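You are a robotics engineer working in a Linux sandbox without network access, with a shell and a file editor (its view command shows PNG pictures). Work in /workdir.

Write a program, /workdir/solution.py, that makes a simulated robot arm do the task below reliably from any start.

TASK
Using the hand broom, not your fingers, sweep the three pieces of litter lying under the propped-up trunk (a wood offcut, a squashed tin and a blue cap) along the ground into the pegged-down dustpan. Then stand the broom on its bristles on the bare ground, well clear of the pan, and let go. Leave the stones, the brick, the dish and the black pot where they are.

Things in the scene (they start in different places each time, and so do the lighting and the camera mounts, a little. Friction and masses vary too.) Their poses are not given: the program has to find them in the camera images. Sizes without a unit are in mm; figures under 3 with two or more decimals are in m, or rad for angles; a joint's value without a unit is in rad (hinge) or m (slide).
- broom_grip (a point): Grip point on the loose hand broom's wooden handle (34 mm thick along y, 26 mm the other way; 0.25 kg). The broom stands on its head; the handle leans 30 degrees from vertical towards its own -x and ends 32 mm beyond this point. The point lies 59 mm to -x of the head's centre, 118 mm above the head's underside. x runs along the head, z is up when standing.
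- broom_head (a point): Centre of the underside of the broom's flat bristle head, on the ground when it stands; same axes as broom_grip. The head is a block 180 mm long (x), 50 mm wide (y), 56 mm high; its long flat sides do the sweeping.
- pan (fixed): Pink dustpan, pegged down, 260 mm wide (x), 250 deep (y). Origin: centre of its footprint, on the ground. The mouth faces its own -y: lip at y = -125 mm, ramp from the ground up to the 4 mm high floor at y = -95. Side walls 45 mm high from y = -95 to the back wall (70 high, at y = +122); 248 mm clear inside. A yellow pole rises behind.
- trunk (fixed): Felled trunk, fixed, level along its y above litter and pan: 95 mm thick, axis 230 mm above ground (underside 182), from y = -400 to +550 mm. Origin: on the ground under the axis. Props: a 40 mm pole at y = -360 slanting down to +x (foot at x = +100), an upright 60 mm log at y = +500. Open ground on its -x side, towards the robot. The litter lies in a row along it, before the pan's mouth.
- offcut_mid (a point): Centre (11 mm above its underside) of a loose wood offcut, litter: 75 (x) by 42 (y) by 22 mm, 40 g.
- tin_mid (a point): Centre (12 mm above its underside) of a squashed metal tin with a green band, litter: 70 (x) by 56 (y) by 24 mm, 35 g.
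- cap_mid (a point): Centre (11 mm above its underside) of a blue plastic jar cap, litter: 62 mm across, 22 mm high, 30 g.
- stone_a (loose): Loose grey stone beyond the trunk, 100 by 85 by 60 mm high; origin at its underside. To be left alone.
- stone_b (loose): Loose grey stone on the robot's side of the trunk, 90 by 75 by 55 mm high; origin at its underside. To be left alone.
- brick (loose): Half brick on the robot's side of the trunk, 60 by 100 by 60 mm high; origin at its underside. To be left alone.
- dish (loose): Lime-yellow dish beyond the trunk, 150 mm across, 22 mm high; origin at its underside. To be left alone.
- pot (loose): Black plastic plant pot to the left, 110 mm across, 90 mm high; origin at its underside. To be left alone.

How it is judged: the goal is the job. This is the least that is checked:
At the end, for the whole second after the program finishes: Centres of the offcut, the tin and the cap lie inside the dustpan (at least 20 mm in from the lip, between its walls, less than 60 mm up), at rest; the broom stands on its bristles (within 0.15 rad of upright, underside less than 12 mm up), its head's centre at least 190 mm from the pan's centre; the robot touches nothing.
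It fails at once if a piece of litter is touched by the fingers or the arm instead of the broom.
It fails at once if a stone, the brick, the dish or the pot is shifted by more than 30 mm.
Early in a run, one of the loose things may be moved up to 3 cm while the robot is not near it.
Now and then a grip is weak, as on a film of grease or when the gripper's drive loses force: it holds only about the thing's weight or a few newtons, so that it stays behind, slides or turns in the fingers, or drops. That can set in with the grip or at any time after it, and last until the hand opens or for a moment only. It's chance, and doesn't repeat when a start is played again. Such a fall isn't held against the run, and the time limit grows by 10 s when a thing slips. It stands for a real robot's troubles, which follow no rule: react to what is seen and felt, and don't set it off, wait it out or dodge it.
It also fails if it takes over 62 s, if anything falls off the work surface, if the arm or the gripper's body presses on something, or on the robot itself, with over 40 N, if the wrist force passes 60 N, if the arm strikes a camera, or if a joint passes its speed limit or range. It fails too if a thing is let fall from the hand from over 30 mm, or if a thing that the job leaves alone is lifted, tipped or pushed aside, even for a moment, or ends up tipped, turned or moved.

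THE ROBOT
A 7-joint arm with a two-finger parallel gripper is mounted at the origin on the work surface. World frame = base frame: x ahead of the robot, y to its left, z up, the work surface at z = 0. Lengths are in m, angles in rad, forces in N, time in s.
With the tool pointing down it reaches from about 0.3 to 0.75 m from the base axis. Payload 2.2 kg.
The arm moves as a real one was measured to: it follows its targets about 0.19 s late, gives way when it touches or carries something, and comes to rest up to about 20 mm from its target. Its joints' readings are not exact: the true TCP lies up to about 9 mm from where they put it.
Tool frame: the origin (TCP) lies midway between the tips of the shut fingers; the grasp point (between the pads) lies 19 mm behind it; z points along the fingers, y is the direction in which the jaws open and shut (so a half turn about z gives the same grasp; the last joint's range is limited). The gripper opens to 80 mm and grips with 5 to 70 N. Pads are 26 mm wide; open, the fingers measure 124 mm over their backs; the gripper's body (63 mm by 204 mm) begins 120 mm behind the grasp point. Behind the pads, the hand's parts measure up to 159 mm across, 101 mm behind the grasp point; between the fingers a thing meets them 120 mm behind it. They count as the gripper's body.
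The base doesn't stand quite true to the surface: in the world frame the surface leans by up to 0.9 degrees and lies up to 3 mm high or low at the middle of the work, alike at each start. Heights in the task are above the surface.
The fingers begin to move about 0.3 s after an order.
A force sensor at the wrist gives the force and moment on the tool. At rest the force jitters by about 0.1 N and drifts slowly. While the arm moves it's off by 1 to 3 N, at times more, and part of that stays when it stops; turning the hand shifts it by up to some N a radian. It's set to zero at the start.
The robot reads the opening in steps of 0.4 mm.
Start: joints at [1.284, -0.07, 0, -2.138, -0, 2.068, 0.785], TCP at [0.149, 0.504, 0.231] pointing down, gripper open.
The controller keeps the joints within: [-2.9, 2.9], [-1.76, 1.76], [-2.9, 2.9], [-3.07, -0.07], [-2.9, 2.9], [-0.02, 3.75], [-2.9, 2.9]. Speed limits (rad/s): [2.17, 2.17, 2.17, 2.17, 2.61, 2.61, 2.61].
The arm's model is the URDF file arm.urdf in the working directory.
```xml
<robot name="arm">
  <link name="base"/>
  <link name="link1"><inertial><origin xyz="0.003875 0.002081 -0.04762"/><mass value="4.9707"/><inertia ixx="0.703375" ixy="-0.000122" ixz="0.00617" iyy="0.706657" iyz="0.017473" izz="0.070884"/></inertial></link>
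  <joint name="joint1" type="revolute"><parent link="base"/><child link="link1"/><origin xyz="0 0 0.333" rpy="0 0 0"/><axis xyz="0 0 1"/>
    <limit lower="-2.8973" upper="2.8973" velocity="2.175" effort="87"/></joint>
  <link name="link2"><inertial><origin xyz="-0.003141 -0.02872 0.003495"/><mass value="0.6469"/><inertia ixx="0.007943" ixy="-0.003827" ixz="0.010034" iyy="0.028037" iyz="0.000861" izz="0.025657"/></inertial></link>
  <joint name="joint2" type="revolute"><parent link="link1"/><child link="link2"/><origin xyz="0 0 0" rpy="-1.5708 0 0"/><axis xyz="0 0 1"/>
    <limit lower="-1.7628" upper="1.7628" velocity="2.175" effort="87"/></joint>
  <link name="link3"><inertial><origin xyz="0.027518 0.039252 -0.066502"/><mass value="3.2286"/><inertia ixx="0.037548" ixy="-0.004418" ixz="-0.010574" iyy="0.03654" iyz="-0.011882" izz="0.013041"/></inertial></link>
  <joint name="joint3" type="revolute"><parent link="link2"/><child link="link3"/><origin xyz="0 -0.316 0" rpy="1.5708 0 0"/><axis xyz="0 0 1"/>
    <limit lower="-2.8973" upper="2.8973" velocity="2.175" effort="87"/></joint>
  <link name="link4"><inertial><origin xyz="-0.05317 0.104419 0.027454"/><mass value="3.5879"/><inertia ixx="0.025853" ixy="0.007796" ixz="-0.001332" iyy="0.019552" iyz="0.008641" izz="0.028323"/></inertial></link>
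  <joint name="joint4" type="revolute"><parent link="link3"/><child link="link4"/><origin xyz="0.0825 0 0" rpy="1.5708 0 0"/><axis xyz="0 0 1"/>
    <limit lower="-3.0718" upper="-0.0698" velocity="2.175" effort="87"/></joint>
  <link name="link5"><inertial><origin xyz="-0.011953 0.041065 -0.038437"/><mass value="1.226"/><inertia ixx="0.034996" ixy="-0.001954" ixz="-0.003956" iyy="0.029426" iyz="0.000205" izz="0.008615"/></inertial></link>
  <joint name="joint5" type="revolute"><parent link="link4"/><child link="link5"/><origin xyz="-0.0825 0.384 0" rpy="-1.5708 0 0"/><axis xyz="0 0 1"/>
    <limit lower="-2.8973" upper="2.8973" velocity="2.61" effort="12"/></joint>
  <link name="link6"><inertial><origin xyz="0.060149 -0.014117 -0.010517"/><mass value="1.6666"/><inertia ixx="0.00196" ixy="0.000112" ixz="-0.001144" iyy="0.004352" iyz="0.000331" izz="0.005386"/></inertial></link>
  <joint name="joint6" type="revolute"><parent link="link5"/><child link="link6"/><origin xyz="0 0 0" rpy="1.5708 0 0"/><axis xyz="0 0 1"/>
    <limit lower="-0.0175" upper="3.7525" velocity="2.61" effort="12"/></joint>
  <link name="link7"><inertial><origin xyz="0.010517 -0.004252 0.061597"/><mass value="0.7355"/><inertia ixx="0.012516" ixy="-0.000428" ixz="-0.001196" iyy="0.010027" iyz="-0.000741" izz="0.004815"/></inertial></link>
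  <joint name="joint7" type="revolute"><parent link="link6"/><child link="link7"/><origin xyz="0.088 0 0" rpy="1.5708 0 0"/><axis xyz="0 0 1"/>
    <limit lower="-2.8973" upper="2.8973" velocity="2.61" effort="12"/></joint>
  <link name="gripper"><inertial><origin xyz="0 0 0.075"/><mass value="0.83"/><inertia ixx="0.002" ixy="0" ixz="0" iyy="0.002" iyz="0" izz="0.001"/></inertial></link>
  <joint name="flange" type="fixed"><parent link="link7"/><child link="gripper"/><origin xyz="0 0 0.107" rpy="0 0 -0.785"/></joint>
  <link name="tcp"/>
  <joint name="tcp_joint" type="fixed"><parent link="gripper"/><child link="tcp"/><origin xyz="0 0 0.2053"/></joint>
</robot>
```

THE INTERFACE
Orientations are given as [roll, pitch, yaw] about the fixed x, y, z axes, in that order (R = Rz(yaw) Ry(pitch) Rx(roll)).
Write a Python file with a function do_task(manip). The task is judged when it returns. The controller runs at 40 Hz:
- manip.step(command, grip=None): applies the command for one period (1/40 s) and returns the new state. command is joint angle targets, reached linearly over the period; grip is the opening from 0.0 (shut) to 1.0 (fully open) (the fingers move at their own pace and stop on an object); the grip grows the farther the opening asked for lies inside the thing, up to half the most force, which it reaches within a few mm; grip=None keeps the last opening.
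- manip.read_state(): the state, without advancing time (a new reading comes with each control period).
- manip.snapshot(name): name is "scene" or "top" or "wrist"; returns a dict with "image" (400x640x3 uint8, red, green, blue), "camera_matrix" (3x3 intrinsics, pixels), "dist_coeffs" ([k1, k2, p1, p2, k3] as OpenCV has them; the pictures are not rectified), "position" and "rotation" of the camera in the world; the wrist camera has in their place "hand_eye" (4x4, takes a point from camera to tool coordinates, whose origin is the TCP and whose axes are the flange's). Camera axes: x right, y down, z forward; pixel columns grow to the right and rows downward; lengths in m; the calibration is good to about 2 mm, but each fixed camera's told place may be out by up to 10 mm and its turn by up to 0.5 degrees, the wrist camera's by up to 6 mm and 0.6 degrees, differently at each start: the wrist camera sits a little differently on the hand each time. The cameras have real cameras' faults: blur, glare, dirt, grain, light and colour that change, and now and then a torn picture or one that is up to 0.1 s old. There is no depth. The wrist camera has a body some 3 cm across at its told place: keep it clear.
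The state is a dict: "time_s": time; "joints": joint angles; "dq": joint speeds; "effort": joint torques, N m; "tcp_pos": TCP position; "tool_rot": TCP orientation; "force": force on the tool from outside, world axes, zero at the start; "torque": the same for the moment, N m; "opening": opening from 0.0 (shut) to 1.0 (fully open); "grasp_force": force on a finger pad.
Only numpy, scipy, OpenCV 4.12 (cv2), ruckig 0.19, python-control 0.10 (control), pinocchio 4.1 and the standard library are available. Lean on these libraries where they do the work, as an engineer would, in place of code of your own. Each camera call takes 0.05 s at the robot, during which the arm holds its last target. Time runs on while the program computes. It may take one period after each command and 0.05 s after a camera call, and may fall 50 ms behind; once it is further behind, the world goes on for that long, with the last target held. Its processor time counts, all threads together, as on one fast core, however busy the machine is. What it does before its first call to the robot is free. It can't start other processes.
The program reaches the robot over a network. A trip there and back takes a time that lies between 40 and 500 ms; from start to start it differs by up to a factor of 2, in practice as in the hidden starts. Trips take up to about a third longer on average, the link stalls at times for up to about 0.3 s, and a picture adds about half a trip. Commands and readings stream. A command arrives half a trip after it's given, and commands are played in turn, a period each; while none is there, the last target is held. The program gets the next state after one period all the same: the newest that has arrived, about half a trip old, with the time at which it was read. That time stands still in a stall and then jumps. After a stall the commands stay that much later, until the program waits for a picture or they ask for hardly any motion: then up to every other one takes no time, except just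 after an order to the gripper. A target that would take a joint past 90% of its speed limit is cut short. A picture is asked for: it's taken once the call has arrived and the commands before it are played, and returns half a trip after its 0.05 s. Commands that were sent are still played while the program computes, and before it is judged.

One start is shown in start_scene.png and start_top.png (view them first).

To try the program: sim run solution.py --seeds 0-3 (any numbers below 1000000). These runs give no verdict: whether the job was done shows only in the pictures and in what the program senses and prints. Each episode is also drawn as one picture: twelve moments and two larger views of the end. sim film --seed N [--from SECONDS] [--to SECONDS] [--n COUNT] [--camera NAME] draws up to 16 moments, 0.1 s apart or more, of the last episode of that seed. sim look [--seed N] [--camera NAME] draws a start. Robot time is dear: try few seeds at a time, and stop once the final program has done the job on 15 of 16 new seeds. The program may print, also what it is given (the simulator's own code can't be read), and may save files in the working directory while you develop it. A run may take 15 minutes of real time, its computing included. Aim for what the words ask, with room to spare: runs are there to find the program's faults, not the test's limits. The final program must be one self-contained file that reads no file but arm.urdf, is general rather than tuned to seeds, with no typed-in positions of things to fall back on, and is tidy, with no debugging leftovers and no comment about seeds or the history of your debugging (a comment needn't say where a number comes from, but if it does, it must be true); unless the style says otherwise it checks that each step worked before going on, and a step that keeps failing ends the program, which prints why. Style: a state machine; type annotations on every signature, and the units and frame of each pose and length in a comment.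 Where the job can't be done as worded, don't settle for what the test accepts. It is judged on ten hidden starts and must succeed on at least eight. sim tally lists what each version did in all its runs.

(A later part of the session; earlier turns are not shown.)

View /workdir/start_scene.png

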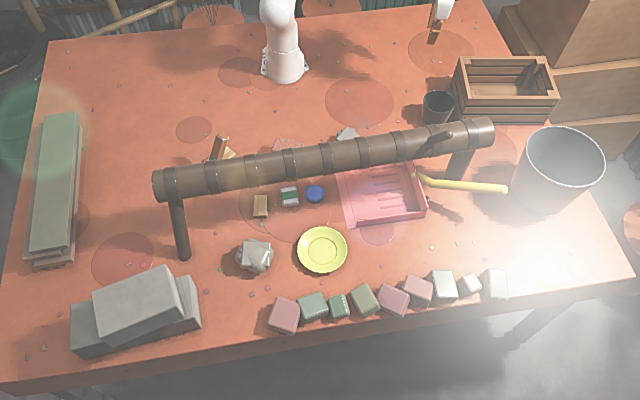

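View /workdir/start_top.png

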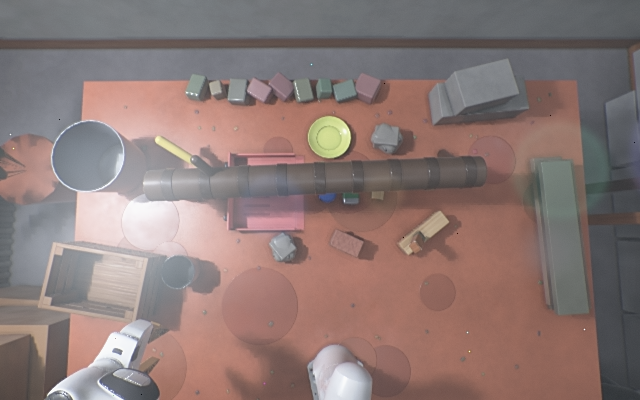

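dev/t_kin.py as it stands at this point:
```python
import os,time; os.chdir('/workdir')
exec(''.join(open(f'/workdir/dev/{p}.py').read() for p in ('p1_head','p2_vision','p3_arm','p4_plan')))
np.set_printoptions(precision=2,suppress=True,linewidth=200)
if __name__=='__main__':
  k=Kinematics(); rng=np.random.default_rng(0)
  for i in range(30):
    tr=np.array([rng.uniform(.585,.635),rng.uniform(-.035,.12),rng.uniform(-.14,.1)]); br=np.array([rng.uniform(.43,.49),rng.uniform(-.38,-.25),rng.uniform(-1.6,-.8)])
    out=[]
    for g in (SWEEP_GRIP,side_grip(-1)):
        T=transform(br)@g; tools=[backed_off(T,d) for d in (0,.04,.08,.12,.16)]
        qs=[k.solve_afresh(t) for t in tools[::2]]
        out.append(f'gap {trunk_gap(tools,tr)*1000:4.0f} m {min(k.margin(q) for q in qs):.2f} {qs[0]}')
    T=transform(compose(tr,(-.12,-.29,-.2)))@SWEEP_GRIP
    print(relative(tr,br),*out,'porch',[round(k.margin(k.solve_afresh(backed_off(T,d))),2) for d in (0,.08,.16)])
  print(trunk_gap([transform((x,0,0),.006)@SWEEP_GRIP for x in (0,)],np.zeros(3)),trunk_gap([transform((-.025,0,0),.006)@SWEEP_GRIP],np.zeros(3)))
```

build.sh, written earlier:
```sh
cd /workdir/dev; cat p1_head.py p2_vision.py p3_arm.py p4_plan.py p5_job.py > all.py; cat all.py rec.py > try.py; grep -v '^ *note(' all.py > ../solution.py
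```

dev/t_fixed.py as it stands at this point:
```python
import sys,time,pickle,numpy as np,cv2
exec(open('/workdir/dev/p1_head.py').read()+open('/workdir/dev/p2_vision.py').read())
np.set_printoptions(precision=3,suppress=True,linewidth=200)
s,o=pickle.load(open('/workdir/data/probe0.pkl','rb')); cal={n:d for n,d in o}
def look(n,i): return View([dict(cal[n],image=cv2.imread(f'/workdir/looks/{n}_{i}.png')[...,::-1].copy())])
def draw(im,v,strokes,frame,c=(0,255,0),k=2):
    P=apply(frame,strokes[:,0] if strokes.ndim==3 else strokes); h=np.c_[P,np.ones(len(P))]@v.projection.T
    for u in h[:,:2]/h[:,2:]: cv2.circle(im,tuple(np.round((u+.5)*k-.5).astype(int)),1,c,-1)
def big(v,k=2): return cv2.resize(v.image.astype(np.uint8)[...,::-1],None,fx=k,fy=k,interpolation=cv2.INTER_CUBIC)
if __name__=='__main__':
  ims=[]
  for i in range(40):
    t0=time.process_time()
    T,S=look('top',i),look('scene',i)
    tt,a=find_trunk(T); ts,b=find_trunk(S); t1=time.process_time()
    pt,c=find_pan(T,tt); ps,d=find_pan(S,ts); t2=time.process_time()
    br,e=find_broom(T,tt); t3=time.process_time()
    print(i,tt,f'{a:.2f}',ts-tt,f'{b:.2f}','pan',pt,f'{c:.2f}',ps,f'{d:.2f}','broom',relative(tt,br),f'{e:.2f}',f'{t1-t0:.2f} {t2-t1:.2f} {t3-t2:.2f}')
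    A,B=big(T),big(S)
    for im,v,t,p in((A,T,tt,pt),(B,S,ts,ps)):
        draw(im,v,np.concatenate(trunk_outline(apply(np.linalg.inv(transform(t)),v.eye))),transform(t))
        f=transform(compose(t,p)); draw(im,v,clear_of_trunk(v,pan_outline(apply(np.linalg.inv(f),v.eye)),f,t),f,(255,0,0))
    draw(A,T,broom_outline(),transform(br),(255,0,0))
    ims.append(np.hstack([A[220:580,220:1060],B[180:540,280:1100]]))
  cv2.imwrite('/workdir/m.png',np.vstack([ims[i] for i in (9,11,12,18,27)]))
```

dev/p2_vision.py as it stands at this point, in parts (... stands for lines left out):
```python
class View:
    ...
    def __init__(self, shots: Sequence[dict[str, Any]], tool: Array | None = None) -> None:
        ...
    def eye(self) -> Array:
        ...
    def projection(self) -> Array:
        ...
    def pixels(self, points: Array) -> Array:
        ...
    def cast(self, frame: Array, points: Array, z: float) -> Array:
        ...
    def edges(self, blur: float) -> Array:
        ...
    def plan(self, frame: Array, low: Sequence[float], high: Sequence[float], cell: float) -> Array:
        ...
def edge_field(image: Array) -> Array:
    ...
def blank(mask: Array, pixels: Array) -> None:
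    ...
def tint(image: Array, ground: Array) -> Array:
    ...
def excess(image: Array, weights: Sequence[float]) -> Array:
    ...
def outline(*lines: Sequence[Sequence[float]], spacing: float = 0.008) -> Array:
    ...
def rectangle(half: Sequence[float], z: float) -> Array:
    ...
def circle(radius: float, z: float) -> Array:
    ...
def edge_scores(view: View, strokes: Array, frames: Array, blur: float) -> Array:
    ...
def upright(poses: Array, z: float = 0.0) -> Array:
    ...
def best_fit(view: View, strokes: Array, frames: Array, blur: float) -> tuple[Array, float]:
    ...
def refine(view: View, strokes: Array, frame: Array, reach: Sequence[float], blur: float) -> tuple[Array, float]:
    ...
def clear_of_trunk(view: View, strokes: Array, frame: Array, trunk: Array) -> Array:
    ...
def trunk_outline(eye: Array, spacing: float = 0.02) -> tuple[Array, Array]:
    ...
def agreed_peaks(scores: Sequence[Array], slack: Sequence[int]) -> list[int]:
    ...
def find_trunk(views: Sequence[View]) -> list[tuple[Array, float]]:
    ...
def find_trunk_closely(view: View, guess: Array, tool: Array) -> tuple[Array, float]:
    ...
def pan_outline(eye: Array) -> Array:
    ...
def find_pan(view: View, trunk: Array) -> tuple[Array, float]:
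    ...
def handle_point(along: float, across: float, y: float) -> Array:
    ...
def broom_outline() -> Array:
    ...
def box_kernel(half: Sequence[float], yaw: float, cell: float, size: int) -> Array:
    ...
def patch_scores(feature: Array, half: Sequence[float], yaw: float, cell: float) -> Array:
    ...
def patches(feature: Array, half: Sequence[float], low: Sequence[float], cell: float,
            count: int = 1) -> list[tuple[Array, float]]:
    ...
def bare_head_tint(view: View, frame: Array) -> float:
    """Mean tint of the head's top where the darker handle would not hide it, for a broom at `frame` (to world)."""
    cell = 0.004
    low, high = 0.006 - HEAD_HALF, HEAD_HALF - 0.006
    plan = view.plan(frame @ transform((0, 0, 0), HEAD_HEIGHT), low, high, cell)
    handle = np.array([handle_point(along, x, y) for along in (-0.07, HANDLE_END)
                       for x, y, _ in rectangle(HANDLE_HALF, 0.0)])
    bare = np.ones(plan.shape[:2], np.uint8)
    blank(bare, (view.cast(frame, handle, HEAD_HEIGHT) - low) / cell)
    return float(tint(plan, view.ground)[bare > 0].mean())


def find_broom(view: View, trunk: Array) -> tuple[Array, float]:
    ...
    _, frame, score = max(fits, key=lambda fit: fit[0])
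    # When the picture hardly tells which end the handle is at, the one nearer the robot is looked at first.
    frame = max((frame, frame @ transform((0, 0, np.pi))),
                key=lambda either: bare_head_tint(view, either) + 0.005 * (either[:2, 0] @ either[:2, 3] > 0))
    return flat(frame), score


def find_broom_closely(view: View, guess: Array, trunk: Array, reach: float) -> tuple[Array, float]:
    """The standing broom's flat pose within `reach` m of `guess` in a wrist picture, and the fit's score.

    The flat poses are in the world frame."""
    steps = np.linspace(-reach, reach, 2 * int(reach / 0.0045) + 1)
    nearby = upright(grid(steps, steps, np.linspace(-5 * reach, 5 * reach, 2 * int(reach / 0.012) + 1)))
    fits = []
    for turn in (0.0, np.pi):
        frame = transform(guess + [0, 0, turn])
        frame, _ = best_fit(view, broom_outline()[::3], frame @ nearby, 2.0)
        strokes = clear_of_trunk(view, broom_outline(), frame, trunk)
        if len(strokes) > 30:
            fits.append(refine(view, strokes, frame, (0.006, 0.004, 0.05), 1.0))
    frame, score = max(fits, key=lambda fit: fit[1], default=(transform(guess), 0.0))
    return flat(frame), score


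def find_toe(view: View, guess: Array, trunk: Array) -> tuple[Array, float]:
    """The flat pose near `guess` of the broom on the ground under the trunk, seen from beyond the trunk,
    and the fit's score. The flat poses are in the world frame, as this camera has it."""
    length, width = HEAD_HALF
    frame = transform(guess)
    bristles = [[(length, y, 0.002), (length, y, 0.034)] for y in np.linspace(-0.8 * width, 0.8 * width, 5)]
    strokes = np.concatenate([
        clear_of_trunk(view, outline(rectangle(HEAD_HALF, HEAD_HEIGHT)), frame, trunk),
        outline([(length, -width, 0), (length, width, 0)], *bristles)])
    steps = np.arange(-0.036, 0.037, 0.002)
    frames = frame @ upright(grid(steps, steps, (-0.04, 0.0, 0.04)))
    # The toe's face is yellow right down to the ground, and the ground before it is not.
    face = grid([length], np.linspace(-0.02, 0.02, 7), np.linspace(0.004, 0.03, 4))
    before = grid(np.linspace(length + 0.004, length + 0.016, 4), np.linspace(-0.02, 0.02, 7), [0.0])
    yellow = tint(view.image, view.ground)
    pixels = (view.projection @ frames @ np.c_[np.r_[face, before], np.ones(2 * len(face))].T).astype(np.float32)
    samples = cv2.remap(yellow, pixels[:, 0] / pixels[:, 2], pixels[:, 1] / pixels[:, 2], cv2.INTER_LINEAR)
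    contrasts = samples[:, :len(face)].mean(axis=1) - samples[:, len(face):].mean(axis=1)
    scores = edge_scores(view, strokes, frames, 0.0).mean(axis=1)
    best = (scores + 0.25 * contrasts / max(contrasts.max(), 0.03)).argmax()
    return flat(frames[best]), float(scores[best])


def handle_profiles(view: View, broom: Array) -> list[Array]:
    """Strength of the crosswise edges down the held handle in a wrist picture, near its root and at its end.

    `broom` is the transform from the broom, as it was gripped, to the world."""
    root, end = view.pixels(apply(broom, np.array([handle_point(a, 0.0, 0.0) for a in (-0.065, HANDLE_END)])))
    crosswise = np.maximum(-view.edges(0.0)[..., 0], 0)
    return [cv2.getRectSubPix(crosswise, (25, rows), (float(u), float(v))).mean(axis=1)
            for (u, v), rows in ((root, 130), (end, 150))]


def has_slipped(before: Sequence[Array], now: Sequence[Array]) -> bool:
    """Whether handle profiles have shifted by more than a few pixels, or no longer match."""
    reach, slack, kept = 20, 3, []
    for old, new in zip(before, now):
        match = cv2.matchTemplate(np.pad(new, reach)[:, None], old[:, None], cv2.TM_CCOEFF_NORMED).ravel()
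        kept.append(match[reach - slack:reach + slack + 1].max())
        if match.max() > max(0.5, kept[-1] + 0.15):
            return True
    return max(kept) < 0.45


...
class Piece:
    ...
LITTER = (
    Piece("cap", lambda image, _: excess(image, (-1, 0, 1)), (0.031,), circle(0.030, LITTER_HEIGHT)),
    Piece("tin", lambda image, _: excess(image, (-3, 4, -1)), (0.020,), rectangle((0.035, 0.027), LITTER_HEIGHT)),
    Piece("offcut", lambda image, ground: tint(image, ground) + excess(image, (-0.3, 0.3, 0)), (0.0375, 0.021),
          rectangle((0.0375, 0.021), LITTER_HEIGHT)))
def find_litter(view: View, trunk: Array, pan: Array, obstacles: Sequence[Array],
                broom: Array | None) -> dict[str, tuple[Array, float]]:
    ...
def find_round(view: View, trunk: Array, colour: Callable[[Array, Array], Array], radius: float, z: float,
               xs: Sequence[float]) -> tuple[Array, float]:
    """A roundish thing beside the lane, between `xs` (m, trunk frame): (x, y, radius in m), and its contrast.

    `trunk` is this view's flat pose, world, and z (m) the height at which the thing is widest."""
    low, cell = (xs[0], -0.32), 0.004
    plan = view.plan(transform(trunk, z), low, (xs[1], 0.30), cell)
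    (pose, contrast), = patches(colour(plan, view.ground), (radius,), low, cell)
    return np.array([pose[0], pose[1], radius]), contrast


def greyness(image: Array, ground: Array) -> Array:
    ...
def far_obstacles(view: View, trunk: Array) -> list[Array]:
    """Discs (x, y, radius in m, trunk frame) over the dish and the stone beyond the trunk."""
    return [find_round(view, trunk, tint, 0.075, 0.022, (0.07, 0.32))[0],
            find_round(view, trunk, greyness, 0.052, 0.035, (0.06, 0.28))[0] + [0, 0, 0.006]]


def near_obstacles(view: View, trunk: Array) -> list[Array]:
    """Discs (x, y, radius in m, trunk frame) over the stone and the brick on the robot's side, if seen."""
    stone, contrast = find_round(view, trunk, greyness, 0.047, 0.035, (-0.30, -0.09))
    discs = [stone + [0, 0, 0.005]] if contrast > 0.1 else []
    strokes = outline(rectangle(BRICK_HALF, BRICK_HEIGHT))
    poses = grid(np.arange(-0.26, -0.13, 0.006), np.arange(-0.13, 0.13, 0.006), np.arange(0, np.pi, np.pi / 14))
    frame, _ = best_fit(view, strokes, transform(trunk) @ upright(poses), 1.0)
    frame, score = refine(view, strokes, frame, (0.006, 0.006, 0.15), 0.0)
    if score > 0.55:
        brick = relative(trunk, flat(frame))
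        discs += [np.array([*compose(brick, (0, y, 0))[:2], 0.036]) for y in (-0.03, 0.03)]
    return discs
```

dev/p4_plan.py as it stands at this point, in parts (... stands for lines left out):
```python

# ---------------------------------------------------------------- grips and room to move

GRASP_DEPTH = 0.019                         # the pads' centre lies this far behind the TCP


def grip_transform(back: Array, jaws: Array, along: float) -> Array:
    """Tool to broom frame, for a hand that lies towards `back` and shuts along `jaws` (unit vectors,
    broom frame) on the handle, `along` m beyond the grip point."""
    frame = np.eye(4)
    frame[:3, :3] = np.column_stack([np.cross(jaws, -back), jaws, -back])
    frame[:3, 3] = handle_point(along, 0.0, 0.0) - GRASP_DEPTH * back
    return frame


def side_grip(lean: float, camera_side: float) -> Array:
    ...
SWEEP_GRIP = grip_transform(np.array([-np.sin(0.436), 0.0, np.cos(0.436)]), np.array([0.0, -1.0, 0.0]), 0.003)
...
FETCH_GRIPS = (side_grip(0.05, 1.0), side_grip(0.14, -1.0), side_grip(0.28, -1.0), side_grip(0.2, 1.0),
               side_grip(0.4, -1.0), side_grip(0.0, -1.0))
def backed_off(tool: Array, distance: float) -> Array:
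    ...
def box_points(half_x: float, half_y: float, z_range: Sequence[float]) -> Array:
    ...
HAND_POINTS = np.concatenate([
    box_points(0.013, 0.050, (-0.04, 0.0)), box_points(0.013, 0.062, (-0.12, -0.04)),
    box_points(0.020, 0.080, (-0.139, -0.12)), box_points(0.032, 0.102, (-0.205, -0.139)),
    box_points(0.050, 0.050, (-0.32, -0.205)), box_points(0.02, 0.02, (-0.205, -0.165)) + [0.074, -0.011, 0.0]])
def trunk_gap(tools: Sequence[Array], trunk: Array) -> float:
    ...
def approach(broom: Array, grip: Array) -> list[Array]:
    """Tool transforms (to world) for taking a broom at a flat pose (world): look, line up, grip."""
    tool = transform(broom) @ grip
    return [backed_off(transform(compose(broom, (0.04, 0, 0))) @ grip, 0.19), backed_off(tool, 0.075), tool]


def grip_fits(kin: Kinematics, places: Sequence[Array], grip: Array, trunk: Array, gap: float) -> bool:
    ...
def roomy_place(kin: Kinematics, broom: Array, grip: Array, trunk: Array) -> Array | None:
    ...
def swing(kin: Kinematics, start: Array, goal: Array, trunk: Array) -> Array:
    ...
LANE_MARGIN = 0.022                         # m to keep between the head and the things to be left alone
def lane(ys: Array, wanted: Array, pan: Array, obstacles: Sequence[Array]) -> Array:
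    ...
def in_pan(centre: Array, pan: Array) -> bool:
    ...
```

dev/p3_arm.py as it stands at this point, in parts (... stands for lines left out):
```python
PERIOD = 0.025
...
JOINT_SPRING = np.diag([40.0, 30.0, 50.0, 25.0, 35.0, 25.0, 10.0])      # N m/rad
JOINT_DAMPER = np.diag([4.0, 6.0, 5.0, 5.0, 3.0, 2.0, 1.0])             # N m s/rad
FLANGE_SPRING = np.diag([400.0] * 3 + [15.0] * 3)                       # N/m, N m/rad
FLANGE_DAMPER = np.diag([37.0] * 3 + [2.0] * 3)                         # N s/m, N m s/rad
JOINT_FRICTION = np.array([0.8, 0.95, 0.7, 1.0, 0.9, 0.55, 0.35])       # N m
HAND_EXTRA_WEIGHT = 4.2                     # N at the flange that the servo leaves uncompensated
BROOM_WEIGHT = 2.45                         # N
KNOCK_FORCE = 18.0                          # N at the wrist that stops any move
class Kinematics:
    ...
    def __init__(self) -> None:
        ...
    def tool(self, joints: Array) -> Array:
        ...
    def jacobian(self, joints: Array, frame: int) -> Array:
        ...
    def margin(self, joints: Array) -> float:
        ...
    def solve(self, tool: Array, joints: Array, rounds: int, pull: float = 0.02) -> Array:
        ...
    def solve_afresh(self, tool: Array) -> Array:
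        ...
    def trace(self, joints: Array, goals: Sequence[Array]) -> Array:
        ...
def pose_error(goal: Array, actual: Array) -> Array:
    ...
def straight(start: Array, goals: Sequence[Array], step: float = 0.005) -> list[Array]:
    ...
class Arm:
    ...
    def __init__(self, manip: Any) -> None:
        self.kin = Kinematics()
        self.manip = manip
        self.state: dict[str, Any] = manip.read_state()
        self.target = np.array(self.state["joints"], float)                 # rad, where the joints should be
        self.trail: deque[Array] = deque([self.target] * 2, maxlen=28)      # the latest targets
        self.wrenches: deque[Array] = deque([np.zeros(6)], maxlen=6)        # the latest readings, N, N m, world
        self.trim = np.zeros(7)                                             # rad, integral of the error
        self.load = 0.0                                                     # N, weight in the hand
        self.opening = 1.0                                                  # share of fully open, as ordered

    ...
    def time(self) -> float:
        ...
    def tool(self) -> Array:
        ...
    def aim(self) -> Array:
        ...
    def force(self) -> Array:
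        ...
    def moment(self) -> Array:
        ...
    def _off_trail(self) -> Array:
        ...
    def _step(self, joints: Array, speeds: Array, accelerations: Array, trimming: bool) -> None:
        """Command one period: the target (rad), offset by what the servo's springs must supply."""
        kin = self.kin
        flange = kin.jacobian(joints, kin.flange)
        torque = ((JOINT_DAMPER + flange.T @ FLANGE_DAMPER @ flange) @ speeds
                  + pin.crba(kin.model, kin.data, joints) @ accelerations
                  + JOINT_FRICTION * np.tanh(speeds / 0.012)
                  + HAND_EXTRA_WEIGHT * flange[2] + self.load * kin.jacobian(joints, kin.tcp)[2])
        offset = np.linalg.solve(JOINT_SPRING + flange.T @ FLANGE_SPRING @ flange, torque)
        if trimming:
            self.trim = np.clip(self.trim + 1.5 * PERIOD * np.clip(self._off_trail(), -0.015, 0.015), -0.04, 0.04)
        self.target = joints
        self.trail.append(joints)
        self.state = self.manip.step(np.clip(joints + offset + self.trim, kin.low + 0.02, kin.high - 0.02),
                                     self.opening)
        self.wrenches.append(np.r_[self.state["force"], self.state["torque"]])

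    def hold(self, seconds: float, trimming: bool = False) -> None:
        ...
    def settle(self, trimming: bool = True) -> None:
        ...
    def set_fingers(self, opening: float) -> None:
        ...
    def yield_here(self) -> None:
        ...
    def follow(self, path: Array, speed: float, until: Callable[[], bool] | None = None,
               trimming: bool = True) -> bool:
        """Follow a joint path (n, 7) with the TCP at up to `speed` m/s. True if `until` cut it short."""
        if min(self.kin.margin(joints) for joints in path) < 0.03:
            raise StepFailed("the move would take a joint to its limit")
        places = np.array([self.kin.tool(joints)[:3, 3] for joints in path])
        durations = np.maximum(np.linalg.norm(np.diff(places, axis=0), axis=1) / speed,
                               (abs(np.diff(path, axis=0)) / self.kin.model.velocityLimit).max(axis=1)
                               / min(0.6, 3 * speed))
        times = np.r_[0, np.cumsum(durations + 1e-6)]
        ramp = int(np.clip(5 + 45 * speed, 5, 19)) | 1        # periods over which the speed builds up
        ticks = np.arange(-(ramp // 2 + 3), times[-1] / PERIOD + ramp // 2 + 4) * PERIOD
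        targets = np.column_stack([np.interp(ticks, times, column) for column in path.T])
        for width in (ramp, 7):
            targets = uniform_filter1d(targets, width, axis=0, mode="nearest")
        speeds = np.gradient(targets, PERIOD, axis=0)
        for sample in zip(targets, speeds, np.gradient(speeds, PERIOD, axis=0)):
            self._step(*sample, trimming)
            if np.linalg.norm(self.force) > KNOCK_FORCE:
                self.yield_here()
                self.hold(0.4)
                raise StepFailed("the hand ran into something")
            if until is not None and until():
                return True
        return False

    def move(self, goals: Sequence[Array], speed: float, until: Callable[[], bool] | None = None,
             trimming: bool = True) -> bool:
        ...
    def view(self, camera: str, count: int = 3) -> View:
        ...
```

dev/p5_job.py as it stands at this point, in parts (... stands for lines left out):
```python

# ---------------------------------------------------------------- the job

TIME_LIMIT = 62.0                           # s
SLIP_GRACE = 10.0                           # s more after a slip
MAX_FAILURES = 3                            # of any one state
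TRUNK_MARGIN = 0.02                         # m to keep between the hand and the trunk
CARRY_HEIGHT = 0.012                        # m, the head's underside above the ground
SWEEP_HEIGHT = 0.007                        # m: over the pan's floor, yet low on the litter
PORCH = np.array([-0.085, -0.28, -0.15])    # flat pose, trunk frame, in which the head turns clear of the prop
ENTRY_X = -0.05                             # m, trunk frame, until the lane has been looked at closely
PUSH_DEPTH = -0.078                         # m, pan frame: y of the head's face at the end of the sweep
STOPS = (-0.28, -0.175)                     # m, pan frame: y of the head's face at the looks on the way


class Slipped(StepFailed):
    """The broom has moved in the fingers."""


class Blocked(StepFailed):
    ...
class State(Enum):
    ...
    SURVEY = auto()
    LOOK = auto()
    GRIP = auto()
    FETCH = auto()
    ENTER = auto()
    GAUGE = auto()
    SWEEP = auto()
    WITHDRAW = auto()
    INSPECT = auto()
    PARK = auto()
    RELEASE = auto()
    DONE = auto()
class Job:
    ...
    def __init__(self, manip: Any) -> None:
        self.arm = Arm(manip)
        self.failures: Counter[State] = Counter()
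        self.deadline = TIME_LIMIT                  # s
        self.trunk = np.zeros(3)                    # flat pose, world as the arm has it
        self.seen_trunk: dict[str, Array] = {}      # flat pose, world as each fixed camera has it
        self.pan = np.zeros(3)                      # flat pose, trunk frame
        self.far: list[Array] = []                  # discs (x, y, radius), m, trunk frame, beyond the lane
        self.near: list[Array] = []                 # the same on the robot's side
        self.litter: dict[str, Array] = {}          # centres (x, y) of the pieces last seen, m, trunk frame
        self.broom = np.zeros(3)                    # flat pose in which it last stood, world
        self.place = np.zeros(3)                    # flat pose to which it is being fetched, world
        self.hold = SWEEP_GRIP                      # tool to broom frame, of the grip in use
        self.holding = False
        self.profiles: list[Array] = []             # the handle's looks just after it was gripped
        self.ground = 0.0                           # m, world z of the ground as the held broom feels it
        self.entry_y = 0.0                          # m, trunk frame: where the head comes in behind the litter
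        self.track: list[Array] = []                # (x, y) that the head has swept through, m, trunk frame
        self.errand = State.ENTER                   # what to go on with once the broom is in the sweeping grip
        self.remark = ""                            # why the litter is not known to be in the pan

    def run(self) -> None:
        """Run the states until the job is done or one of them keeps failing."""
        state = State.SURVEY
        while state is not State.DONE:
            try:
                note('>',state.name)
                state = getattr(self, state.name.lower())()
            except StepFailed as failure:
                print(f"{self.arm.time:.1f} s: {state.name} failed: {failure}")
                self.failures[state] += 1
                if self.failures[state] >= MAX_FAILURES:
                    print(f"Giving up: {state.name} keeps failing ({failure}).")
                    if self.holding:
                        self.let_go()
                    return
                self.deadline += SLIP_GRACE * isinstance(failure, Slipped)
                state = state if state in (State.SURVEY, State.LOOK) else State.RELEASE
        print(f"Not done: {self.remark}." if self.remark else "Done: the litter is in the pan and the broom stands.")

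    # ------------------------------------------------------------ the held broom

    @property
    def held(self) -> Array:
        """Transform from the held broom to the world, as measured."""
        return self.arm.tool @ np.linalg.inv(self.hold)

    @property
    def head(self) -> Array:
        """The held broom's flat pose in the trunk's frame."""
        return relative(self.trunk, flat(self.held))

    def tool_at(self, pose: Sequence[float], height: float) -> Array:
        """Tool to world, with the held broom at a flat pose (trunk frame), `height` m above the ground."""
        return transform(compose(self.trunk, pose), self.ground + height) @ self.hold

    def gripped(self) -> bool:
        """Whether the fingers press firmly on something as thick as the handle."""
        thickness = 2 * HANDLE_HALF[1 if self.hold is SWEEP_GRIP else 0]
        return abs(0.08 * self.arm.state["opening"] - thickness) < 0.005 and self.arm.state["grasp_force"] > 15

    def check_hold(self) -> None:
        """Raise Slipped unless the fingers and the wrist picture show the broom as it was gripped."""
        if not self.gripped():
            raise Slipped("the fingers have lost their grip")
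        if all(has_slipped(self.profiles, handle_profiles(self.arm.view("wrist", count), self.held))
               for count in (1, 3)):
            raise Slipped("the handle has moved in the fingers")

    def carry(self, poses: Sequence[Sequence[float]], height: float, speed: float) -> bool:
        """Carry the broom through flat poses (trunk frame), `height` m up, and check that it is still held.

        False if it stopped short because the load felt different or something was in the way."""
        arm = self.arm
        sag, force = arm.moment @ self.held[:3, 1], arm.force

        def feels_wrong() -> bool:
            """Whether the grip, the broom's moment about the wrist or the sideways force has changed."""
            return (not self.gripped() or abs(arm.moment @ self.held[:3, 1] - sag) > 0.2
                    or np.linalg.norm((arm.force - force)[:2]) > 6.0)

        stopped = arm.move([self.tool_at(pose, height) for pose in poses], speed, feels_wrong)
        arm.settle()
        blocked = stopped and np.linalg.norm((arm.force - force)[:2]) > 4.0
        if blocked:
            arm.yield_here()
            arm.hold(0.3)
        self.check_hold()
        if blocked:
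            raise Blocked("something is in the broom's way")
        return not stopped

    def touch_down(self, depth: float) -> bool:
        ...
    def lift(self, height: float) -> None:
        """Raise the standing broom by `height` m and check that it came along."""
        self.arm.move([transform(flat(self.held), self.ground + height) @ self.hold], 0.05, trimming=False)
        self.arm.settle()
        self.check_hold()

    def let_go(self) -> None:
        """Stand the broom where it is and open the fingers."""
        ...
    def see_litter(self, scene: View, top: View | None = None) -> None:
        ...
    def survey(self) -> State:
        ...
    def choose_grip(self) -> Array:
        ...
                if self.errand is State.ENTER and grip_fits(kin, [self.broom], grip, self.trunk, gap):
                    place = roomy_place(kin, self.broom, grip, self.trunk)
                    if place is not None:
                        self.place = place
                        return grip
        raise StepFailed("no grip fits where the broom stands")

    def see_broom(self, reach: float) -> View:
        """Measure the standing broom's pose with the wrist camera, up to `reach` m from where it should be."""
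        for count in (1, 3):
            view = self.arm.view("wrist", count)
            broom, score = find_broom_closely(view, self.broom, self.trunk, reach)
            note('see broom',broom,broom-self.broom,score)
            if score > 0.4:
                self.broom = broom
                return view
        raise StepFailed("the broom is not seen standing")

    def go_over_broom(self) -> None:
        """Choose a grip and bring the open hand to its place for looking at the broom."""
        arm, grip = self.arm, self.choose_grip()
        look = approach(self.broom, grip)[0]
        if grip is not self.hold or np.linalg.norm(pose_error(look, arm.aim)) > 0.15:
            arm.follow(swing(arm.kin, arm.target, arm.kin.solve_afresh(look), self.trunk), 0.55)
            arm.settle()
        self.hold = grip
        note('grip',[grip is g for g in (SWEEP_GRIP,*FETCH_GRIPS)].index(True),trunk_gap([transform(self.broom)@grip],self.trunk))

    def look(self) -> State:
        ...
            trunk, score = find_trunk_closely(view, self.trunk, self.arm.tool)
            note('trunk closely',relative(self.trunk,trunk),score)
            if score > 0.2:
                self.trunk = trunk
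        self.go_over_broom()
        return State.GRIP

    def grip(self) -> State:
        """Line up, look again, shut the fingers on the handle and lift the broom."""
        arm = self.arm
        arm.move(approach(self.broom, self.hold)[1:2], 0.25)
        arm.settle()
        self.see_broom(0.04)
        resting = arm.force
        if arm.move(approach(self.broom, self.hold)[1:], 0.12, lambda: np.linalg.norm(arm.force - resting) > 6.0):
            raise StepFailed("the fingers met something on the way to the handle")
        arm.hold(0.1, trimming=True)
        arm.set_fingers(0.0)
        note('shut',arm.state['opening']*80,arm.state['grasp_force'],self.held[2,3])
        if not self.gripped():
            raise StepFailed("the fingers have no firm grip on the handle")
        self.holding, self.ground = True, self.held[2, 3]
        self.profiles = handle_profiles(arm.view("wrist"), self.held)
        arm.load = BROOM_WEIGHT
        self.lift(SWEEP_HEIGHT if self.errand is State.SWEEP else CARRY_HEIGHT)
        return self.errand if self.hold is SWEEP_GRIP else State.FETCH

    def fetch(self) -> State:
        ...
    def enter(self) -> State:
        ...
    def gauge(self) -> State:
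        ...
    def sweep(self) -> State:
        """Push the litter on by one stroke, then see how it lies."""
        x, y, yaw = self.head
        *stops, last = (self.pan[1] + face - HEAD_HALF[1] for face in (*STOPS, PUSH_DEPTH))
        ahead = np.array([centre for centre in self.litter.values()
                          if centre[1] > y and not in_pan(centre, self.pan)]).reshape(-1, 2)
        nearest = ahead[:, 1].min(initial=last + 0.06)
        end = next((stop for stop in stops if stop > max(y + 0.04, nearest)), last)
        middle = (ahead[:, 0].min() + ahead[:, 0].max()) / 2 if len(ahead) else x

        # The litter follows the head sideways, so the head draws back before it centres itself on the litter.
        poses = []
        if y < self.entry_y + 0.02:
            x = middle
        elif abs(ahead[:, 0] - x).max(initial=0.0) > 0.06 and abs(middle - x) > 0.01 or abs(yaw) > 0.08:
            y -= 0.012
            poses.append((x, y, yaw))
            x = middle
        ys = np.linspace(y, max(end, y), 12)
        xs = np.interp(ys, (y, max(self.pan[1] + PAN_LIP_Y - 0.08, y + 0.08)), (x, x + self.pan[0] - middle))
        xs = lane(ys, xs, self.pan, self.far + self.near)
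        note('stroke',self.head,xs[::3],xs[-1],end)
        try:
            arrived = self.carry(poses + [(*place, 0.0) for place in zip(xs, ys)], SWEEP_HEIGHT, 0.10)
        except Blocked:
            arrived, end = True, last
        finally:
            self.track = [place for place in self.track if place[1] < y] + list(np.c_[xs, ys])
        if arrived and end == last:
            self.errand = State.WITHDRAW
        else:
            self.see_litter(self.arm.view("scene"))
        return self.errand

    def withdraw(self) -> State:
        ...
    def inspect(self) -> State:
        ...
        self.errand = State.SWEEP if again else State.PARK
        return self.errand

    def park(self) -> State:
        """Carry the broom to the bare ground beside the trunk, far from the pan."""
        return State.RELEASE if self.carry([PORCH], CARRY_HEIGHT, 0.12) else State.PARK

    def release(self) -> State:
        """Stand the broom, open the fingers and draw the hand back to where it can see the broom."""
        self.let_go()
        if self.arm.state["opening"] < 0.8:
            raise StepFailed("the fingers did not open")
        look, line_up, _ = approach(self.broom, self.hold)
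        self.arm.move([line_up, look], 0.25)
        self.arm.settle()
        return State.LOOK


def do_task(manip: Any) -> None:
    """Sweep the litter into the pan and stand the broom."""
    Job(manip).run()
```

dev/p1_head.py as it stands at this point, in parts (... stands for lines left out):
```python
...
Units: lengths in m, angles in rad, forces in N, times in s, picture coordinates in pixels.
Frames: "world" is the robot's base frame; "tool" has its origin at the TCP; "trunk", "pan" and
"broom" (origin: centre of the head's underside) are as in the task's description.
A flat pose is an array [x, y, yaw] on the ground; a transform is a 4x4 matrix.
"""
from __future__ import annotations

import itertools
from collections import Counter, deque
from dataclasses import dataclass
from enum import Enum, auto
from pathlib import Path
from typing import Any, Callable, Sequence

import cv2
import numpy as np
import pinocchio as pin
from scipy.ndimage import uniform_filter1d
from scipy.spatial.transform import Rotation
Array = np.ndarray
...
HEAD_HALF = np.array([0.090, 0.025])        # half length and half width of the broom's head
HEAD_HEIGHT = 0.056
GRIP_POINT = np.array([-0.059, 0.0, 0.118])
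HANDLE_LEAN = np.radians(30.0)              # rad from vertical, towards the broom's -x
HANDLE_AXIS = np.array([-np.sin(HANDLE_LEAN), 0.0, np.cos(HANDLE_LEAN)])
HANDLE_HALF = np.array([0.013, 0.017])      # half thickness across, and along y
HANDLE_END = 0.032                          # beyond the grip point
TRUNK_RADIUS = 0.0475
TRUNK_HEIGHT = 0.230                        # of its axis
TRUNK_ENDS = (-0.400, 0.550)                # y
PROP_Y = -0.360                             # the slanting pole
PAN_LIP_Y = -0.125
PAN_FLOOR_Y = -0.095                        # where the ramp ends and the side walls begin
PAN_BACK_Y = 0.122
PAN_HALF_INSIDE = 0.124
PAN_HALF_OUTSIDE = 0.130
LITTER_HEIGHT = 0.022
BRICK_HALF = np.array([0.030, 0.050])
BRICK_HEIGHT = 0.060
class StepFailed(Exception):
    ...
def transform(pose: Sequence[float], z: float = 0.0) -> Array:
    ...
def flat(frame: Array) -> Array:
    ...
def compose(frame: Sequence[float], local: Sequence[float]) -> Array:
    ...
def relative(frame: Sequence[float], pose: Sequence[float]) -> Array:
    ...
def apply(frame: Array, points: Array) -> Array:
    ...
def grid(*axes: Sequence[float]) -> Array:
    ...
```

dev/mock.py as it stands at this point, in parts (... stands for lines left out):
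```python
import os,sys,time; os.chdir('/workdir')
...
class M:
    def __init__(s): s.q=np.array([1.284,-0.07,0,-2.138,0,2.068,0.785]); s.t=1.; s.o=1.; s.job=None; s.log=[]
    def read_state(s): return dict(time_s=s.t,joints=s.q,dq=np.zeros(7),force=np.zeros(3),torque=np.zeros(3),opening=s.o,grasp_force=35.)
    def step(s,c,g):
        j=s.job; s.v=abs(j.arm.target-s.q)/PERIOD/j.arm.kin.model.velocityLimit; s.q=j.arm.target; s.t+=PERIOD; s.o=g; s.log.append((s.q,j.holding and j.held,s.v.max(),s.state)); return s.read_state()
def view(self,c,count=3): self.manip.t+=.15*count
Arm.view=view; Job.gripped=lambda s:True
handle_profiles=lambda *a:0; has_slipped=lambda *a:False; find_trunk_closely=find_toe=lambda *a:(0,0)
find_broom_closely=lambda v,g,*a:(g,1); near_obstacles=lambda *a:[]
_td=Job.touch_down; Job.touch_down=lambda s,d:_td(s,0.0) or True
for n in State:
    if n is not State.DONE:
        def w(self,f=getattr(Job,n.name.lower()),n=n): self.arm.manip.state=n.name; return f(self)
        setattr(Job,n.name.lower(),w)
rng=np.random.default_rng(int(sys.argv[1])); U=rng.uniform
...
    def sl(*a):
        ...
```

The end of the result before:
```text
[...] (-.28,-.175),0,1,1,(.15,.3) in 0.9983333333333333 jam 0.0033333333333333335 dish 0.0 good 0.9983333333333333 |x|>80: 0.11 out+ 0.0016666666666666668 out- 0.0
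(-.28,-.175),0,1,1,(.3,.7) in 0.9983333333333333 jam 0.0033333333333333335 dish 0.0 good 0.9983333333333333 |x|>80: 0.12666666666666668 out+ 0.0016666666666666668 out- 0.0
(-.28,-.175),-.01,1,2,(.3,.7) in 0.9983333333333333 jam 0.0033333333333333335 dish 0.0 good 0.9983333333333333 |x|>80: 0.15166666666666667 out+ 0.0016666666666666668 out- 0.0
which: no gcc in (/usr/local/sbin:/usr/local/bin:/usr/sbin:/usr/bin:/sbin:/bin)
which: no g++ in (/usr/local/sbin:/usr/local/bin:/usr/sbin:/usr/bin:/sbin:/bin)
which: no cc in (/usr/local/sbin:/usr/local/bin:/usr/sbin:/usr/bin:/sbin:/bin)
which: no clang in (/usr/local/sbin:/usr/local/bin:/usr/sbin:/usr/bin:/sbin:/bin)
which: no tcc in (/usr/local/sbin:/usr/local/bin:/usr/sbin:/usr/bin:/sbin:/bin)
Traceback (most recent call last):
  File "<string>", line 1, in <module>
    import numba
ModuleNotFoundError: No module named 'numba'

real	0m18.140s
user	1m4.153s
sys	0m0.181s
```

```bash
cd /workdir; export OMP_NUM_THREADS=1; for a in "(-.175,),0,1,1,(.3,.7)" "(-.2,),0,1,1,(.3,.7)" "(-.16,),0,1,1,(.3,.7)" ; do python3 dev/push2d.py "$a" & done; wait
cd dev; python3 - <<'E'
s=open('p2_vision.py').read()
a=s.index("def find_broom_closely"); b=s.index("def find_toe")
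s=s[:a]+'''def find_broom_closely(view: View, guesses: Sequence[Array], trunk: Array, reach: float) -> tuple[Array, float]:
    """The standing broom's flat pose within `reach` m of one of `guesses` in a wrist picture, and the fit's score.

    The flat poses are in the world frame."""
    steps = np.linspace(-reach, reach, 2 * int(reach / 0.0045) + 1)
    nearby = upright(grid(steps, steps, np.linspace(-5 * reach, 5 * reach, 2 * int(reach / 0.012) + 1)))
    fits = [(0.0, guesses[0], 0.0)]
    for guess in guesses:
        strokes = clear_of_trunk(view, broom_outline(), transform(guess), trunk)
        if len(strokes) > 30:
            frame, _ = best_fit(view, strokes[::2], transform(guess) @ nearby, 2.0)
            frame, score = refine(view, strokes, frame, (0.006, 0.004, 0.05), 1.0)
            fits.append((score * len(strokes), flat(frame), score))
    return max(fits, key=lambda fit: fit[0])[1:]


'''+s[b:]
a=s.index("def handle_profiles"); b=s.index("def has_slipped")
s=s[:a]+'''def handle_profiles(view: View, broom: Array, trunk: Array) -> list[Array]:
    """Strength of the crosswise edges down the held handle in a wrist picture: at its end and, unless
    the trunk (flat pose, world) is in the way, at its root. `broom` is the broom as gripped, to world."""
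    end, root = view.pixels(apply(broom, np.array([handle_point(a, 0.0, 0.0) for a in (HANDLE_END, -0.065)])))
    around_root = outline(rectangle((0.035, 0.015), HEAD_HEIGHT) + [-0.02, 0, 0])
    visible = len(clear_of_trunk(view, around_root, broom, trunk)) == len(around_root)
    crosswise = np.maximum(-view.edges(0.0)[..., 0], 0)
    return [cv2.getRectSubPix(crosswise, (25, rows), (float(u), float(v))).mean(axis=1)
            for (u, v), rows in [(end, 140), (root, 110)][:2 if visible else 1]]


'''+s[b:]
s=s.replace("0.075, 0.022, (0.07, 0.32))","0.075, 0.022, (TRUNK_RADIUS + 0.075, 0.32))").replace("0.052, 0.035, (0.06, 0.28))","0.052, 0.035, (TRUNK_RADIUS + 0.052, 0.28))")
# search window must be wider than the centres allowed
s=s.replace('''    low, cell = (xs[0], -0.32), 0.004
    plan = view.plan(transform(trunk, z), low, (xs[1], 0.30), cell)
    (pose, contrast), = patches(colour(plan, view.ground), (radius,), low, cell)
    return np.array([pose[0], pose[1], radius]), contrast
''','''    cell = 0.004
    border = round((radius + 0.016) / cell)
    low = np.array([xs[0], -0.28])
    plan = view.plan(transform(trunk, z), low - border * cell, np.array([xs[1], 0.28]) + border * cell, cell)
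    scores = patch_scores(colour(plan, view.ground), (radius,), 0.0, cell)[border:-border, border:-border]
    _, contrast, _, pixel = cv2.minMaxLoc(scores)
    return np.array([*(low + cell * np.array(pixel)), radius]), contrast
''').replace("0.075, 0.32))","0.075, 0.26))").replace("0.052, 0.28))","0.052, 0.23))").replace("(-0.30, -0.09)","(-0.28, -0.12)")
open('p2_vision.py','w').write(s)

s=open('p4_plan.py').read()
s=s.replace("backed_off(tool, 0.075), tool]","backed_off(tool, LINE_UP), tool]").replace("\n\n\ndef grip_transform","\nLINE_UP = 0.08                              # m short of the grip, where the fingertips are clear of the handle\n\n\ndef grip_transform",1)
open('p4_plan.py','w').write(s)

s=open('p3_arm.py').read()
s=s.replace("min(0.6, 3 * speed)","min(0.7, 3 * speed)")
s=s.replace('''        self.opening = 1.0   ''','''        self.weakest = 0.0                                                  # N, least pad force since shutting
        self.opening = 1.0   ''')
s=s.replace('''self.state["torque"]])
''','''self.state["torque"]])
        self.weakest = min(self.weakest, self.state["grasp_force"])
''')
s=s.replace('''< 0.01):
                return
''','''< 0.01):
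                break
        self.weakest = self.state["grasp_force"]
''')
open('p3_arm.py','w').write(s)

s=open('p5_job.py').read()
s=s.replace("MAX_FAILURES = 3 ","MAX_FAILURES = 4 ")
s=s.replace("SWEEP_HEIGHT = 0.007 ","SWEEP_HEIGHT = 0.008 ")
s=s.replace("STOPS = (-0.28, -0.175)                     # m, pan frame: y of the head's face at the looks on the way","PAUSE_DEPTH = -0.19                         # m, pan frame: y of the head's face at the look on the way\nFIRM_GRIP = 30.0                            # N on a pad; a sound grip gives 35")
a=s.index("        while state is not State.DONE"); b=s.index('        print(f"Not done')
s=s[:a]+'''        while state is not State.DONE:
            try:
                note('>',state.name)
                state = getattr(self, state.name.lower())()
            except StepFailed as failure:
                print(f"{self.arm.time:.1f} s: {state.name} failed: {failure}")
                self.failures[state] += 1
                if self.failures[state] >= MAX_FAILURES:
                    return self.give_up(f"{state.name} keeps failing ({failure})")
                self.slipped = isinstance(failure, Slipped)
                self.deadline += SLIP_GRACE * self.slipped
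                state = state if state in (State.SURVEY, State.LOOK) else State.RELEASE
            if state is not State.DONE and self.arm.time > self.deadline:
                return self.give_up(f"the time ran out before {state.name}")
'''+s[b:]
s=s.replace('''    # ------------------------------------------------------------ the held broom
''','''    def give_up(self, reason: str) -> None:
        """Say why the job ends here, and leave the broom on the ground."""
        print(f"Giving up: {reason}.")
        if self.holding:
            with contextlib.suppress(StepFailed):
                self.let_go()

    # ------------------------------------------------------------ the held broom
''')
s=s.replace('''        self.profiles: list''','''        self.slipped = False                        # whether the grip just lost is simply to be taken again
        self.hanging = 0.0                          # N m, `sag` with the broom hanging as it was gripped
        self.profiles: list''')
s=s.replace('''    def tool_at''','''    @property
    def sag(self) -> float:
        """The moment on the wrist about the broom's y axis, N m; it falls when the ground bears the broom."""
        return float(self.arm.moment @ self.held[:3, 1])

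    @property
    def parked(self) -> bool:
        """Whether the sweeping is over and the broom was last stood far from the pan."""
        return self.errand is State.PARK and self.pan[1] - relative(self.trunk, self.broom)[1] > 0.35

    def tool_at''')
s=s.replace('''        if all(has_slipped(self.profiles, handle_profiles(self.arm.view("wrist", count), self.held))
''','''        if self.arm.weakest < FIRM_GRIP and abs(self.sag - self.hanging) > 0.14:
            raise Slipped("the grip weakened and the broom sank to the ground")
        if all(has_slipped(self.profiles, handle_profiles(self.arm.view("wrist", count), self.held, self.trunk))
''')
s=s.replace('self.arm.state["grasp_force"] > 15','self.arm.state["grasp_force"] > FIRM_GRIP / 2').replace('"""Raise Slipped unless the fingers and the wrist picture show the broom as it was gripped."""','"""Raise Slipped unless the fingers, the load and the wrist picture show the broom as it was gripped."""')
s=s.replace("sag, force = arm.moment @ self.held[:3, 1], arm.force","sag, force = self.sag, arm.force").replace("abs(arm.moment @ self.held[:3, 1] - sag) > 0.2\n","abs(self.sag - sag) > (0.25 if arm.weakest > FIRM_GRIP else 0.15)\n")
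s=s.replace('''        self.arm.settle()
        self.check_hold()

    def let_go''','''        self.arm.settle()
        self.hanging = self.sag
        self.check_hold()

    def let_go''')
s=s.replace('handle_profiles(arm.view("wrist"), self.held)','handle_profiles(arm.view("wrist"), self.held, self.trunk)')
s=s.replace('''    def see_broom(self, reach: float) -> View:
        """Measure the standing broom's pose with the wrist camera, up to `reach` m from where it should be."""
''','''    def see_broom(self, reach: float, turns: Sequence[float] = (0.0,)) -> View:
        """Measure the standing broom's pose with the wrist camera, up to `reach` m from where it should be.

        It may also be turned by one of `turns`, rad."""
        guesses = [self.broom + [0, 0, turn] for turn in turns]
''').replace("find_broom_closely(view, self.broom, self.trunk","find_broom_closely(view, guesses, self.trunk")
a=s.index("    def go_over_broom"); b=s.index("    def grip(self)")
s=s[:a]+'''    def go_over_broom(self, tolerance: float) -> None:
        """Choose a grip and bring the open hand within `tolerance` (m and rad) of its place for looking."""
        arm, self.hold = self.arm, self.choose_grip()
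        look = approach(self.broom, self.hold)[0]
        if np.linalg.norm(pose_error(look, arm.aim)) > tolerance:
            arm.follow(swing(arm.kin, arm.target, arm.kin.solve_afresh(look), self.trunk), 0.55)
            arm.settle()
        note('grip',[self.hold is g for g in (SWEEP_GRIP,*FETCH_GRIPS)].index(True),trunk_gap([transform(self.broom)@self.hold],self.trunk))

    def look(self) -> State:
        """Look at the broom from above. That ends the job if it stands where it may stay."""
        reach = 0.12 if self.failures[State.LOOK] else 0.06
        if self.parked:
            self.see_broom(reach)
            return State.DONE
        self.go_over_broom(0.03)
        view = self.see_broom(reach, (0.0, np.pi) if self.errand is State.ENTER else (0.0,))
        if self.errand is State.ENTER:
            trunk, score = find_trunk_closely(view, self.trunk, self.arm.tool)
            note('trunk closely',relative(self.trunk,trunk),score)
            if score > 0.2:
                self.trunk = trunk
        self.go_over_broom(0.2)
        return State.GRIP

'''+s[b:]
s=s.replace('''        arm.move(approach(self.broom, self.hold)[1:2], 0.25)
        arm.settle()
        self.see_broom(0.04)
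''','''        line_up = approach(self.broom, self.hold)[1]
        if np.linalg.norm(pose_error(line_up, arm.aim)) > 0.03:
            arm.move([line_up], 0.25)
            arm.settle()
        self.see_broom(0.04)
        if trunk_gap([transform(self.broom) @ self.hold], self.trunk) < TRUNK_MARGIN / 4:
            raise StepFailed("the broom has come too near the trunk for this grip")
''')
s=s.replace('raise StepFailed("the fingers have no firm grip on the handle")','raise Slipped("the fingers have no firm grip on the handle")')
a=s.index("        *stops, last ="); b=s.index("        try:\n            arrived")
s=s[:a]+'''        pause, last = (self.pan[1] + face - HEAD_HALF[1] for face in (PAUSE_DEPTH, PUSH_DEPTH))
        ahead = np.array([centre for centre in self.litter.values()
                          if centre[1] > y and not in_pan(centre, self.pan)]).reshape(-1, 2)
        end = pause if pause > max(y + 0.04, ahead[:, 1].min(initial=pause - 0.01)) else last
        middle = (ahead[:, 0].min() + ahead[:, 0].max()) / 2 if len(ahead) else self.pan[0]

        # The litter follows the head sideways, so the head draws back before it centres itself on the litter.
        poses, obstacles = [], self.far + self.near
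        if y < self.entry_y + 0.03:
            x = middle
        elif (abs(ahead[:, 0] - x).max(initial=0.0) > 0.06 and abs(middle - x) > 0.01) or abs(yaw) > 0.08:
            y -= 0.012
            poses.append((x, y, yaw))
            x = middle
        x = lane(np.array([y]), np.array([x]), self.pan, obstacles)[0]
        ys = np.linspace(y, max(end, y + 0.001), 20)
        xs = np.interp(ys, (y, max(self.pan[1] + PAN_LIP_Y - 0.08, y + 0.08)), (x, x + self.pan[0] - middle))
        xs = lane(ys, xs, self.pan, obstacles)
        note('stroke',self.head,xs[::4],xs[-1],end)
'''+s[b:]
s=s.replace("SWEEP_HEIGHT, 0.10)","SWEEP_HEIGHT, 0.11)")
a=s.index("    def release"); b=s.index("def do_task")
s=s[:a]+'''    def release(self) -> State:
        """Stand the broom, open the fingers and draw them off the handle."""
        arm = self.arm
        self.let_go()
        if arm.state["opening"] < 0.8:
            raise StepFailed("the fingers did not open")
        depth = (self.ground + backed_off(self.hold, LINE_UP)[2, 3] - arm.aim[2, 3]) / -self.hold[2, 2]
        arm.move([backed_off(arm.aim, max(depth, 0.0))], 0.2)
        arm.settle()
        again, self.slipped = self.slipped and not self.parked, False
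        return State.GRIP if again else State.LOOK


'''+s[b:]
open('p5_job.py','w').write(s)
E
sed -i 's/^import itertools/import contextlib\nimport itertools/' p1_head.py; sh build.sh
sed -i 's/find_broom_closely=lambda v,g,\*a:(g,1)/find_broom_closely=lambda v,g,*a:(g[0],1)/' mock.py
cat > mockall.sh <<'E'
cd /workdir/dev; export OMP_NUM_THREADS=1; for i in 0 1 2 3; do python3 mock.py $i 70 > mock$i.txt & done; wait; cat mock?.txt | python3 -c "
import sys,re
L=sys.stdin.read().split('\n'); n=0; T=[]
for l in L:
    m=re.search(r't ([\d.]+) gap (-?\d+) \w+ margin ([\d.]+) \w+ prop (-?\d+).*cpu ([\d.]+)(.*)',l)
    if m and float(m[1])<45 and int(m[2])>=19 and float(m[3])>.07 and int(m[4])>25 and not m[6].strip() and float(m[5])<2: n+=1; T.append(float(m[1]))
    elif l: print(l)
print(n,min(T),max(T))"
E
sh mockall.sh
cat > t_off4.py <<'E'
from t_kin import *
import pickle,glob
np.set_printoptions(precision=3); k=Kinematics()
log,shots,notes=pickle.load(open('/workdir/data/run_222787504.pkl','rb')); tr=np.array([.621,.005,-.12]); G=np.linalg.inv(SWEEP_GRIP)
W=[(s['time_s'],View([d],k.tool(s['joints'])),k.tool(s['joints'])@G) for n,d,s,i in shots if n=='wrist']
for t,v,B in W:
    p=handle_profiles(v,B,tr)
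    if abs(t-7.6)<.1 or abs(t-17.3)<.1: ref=p
    if 7.5<t<10 or 17.2<t<30: print(round(t,1),has_slipped(ref,p),[(int(m.argmax()-20),round(float(m.max()),2)) for m in [cv2.matchTemplate(np.pad(n,20)[:,None],o[:,None],cv2.TM_CCOEFF_NORMED).ravel() for o,n in zip(ref,p)]])
    if t>32: print(t,find_broom_closely(v,[np.array([.63,-.03,-.05])],tr,.04))
E
python3 t_off4.py
```

```text
(-.2,),0,1,1,(.3,.7) in 0.9966666666666667 jam 0.006666666666666667 dish 0.0 good 0.9966666666666667 |x|>80: 0.14666666666666667 out+ 0.0033333333333333335 out- 0.0
(-.16,),0,1,1,(.3,.7) in 0.9966666666666667 jam 0.0033333333333333335 dish 0.0 good 0.9966666666666667 |x|>80: 0.13833333333333334 out+ 0.0033333333333333335 out- 0.0
(-.175,),0,1,1,(.3,.7) in 0.9966666666666667 jam 0.005 dish 0.0 good 0.9966666666666667 |x|>80: 0.13166666666666665 out+ 0.0033333333333333335 out- 0.0
[-0.06 -0.4  -1.28] t 39.7 gap 18 GRIP margin 0.10 RELEASE prop 46 v 0.70 cpu 0.4 
[-0.05 -0.33 -1.37] t 41.4 gap 7 GRIP margin 0.16 RELEASE prop 46 v 0.70 cpu 0.9 
[-0.07 -0.44 -0.88] t 40.0 gap 34 GRIP margin 0.07 RELEASE prop 31 v 0.70 cpu 0.2 
[-0.05 -0.31 -1.08] oom stands
Giving up: LOOK keeps failing (no grip fits where the broom stands).
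[-0.05 -0.42 -1.45] oom stands
Giving up: LOOK keeps failing (no grip fits where the broom stands).
275 26.8 41.6
7.6 False [(0, 1.0), (0, 1.0)]
7.7 False [(0, 1.0), (0, 1.0)]
7.9 False [(0, 1.0), (0, 1.0)]
8.8 False [(-1, 0.97), (2, 0.92)]
9.3 True [(-2, 0.89), (10, 0.74)]
9.4 True [(-2, 0.88), (10, 0.73)]
9.6 True [(-2, 0.88), (10, 0.74)]
9.8 True [(-2, 0.88), (9, 0.73)]
17.3 False [(0, 1.0), (0, 1.0)]
17.4 False [(0, 1.0), (0, 1.0)]
17.6 False [(0, 1.0), (0, 1.0)]
18.5 False [(-1, 0.95), (2, 0.93)]
20.9 False [(-1, 0.84), (2, 0.91)]
24.3 False [(-1, 0.84), (2, 0.92)]
28.2 False [(-1, 0.84)]
28.3 False [(-1, 0.84)]
28.7 False [(-1, 0.83)]
28.9 False [(-1, 0.83)]
32.55 (array([ 0.617, -0.011, -0.122]), 0.6521931886672974)
33.8583 (array([ 0.616, -0.009, -0.115]), 0.6650003790855408)
```

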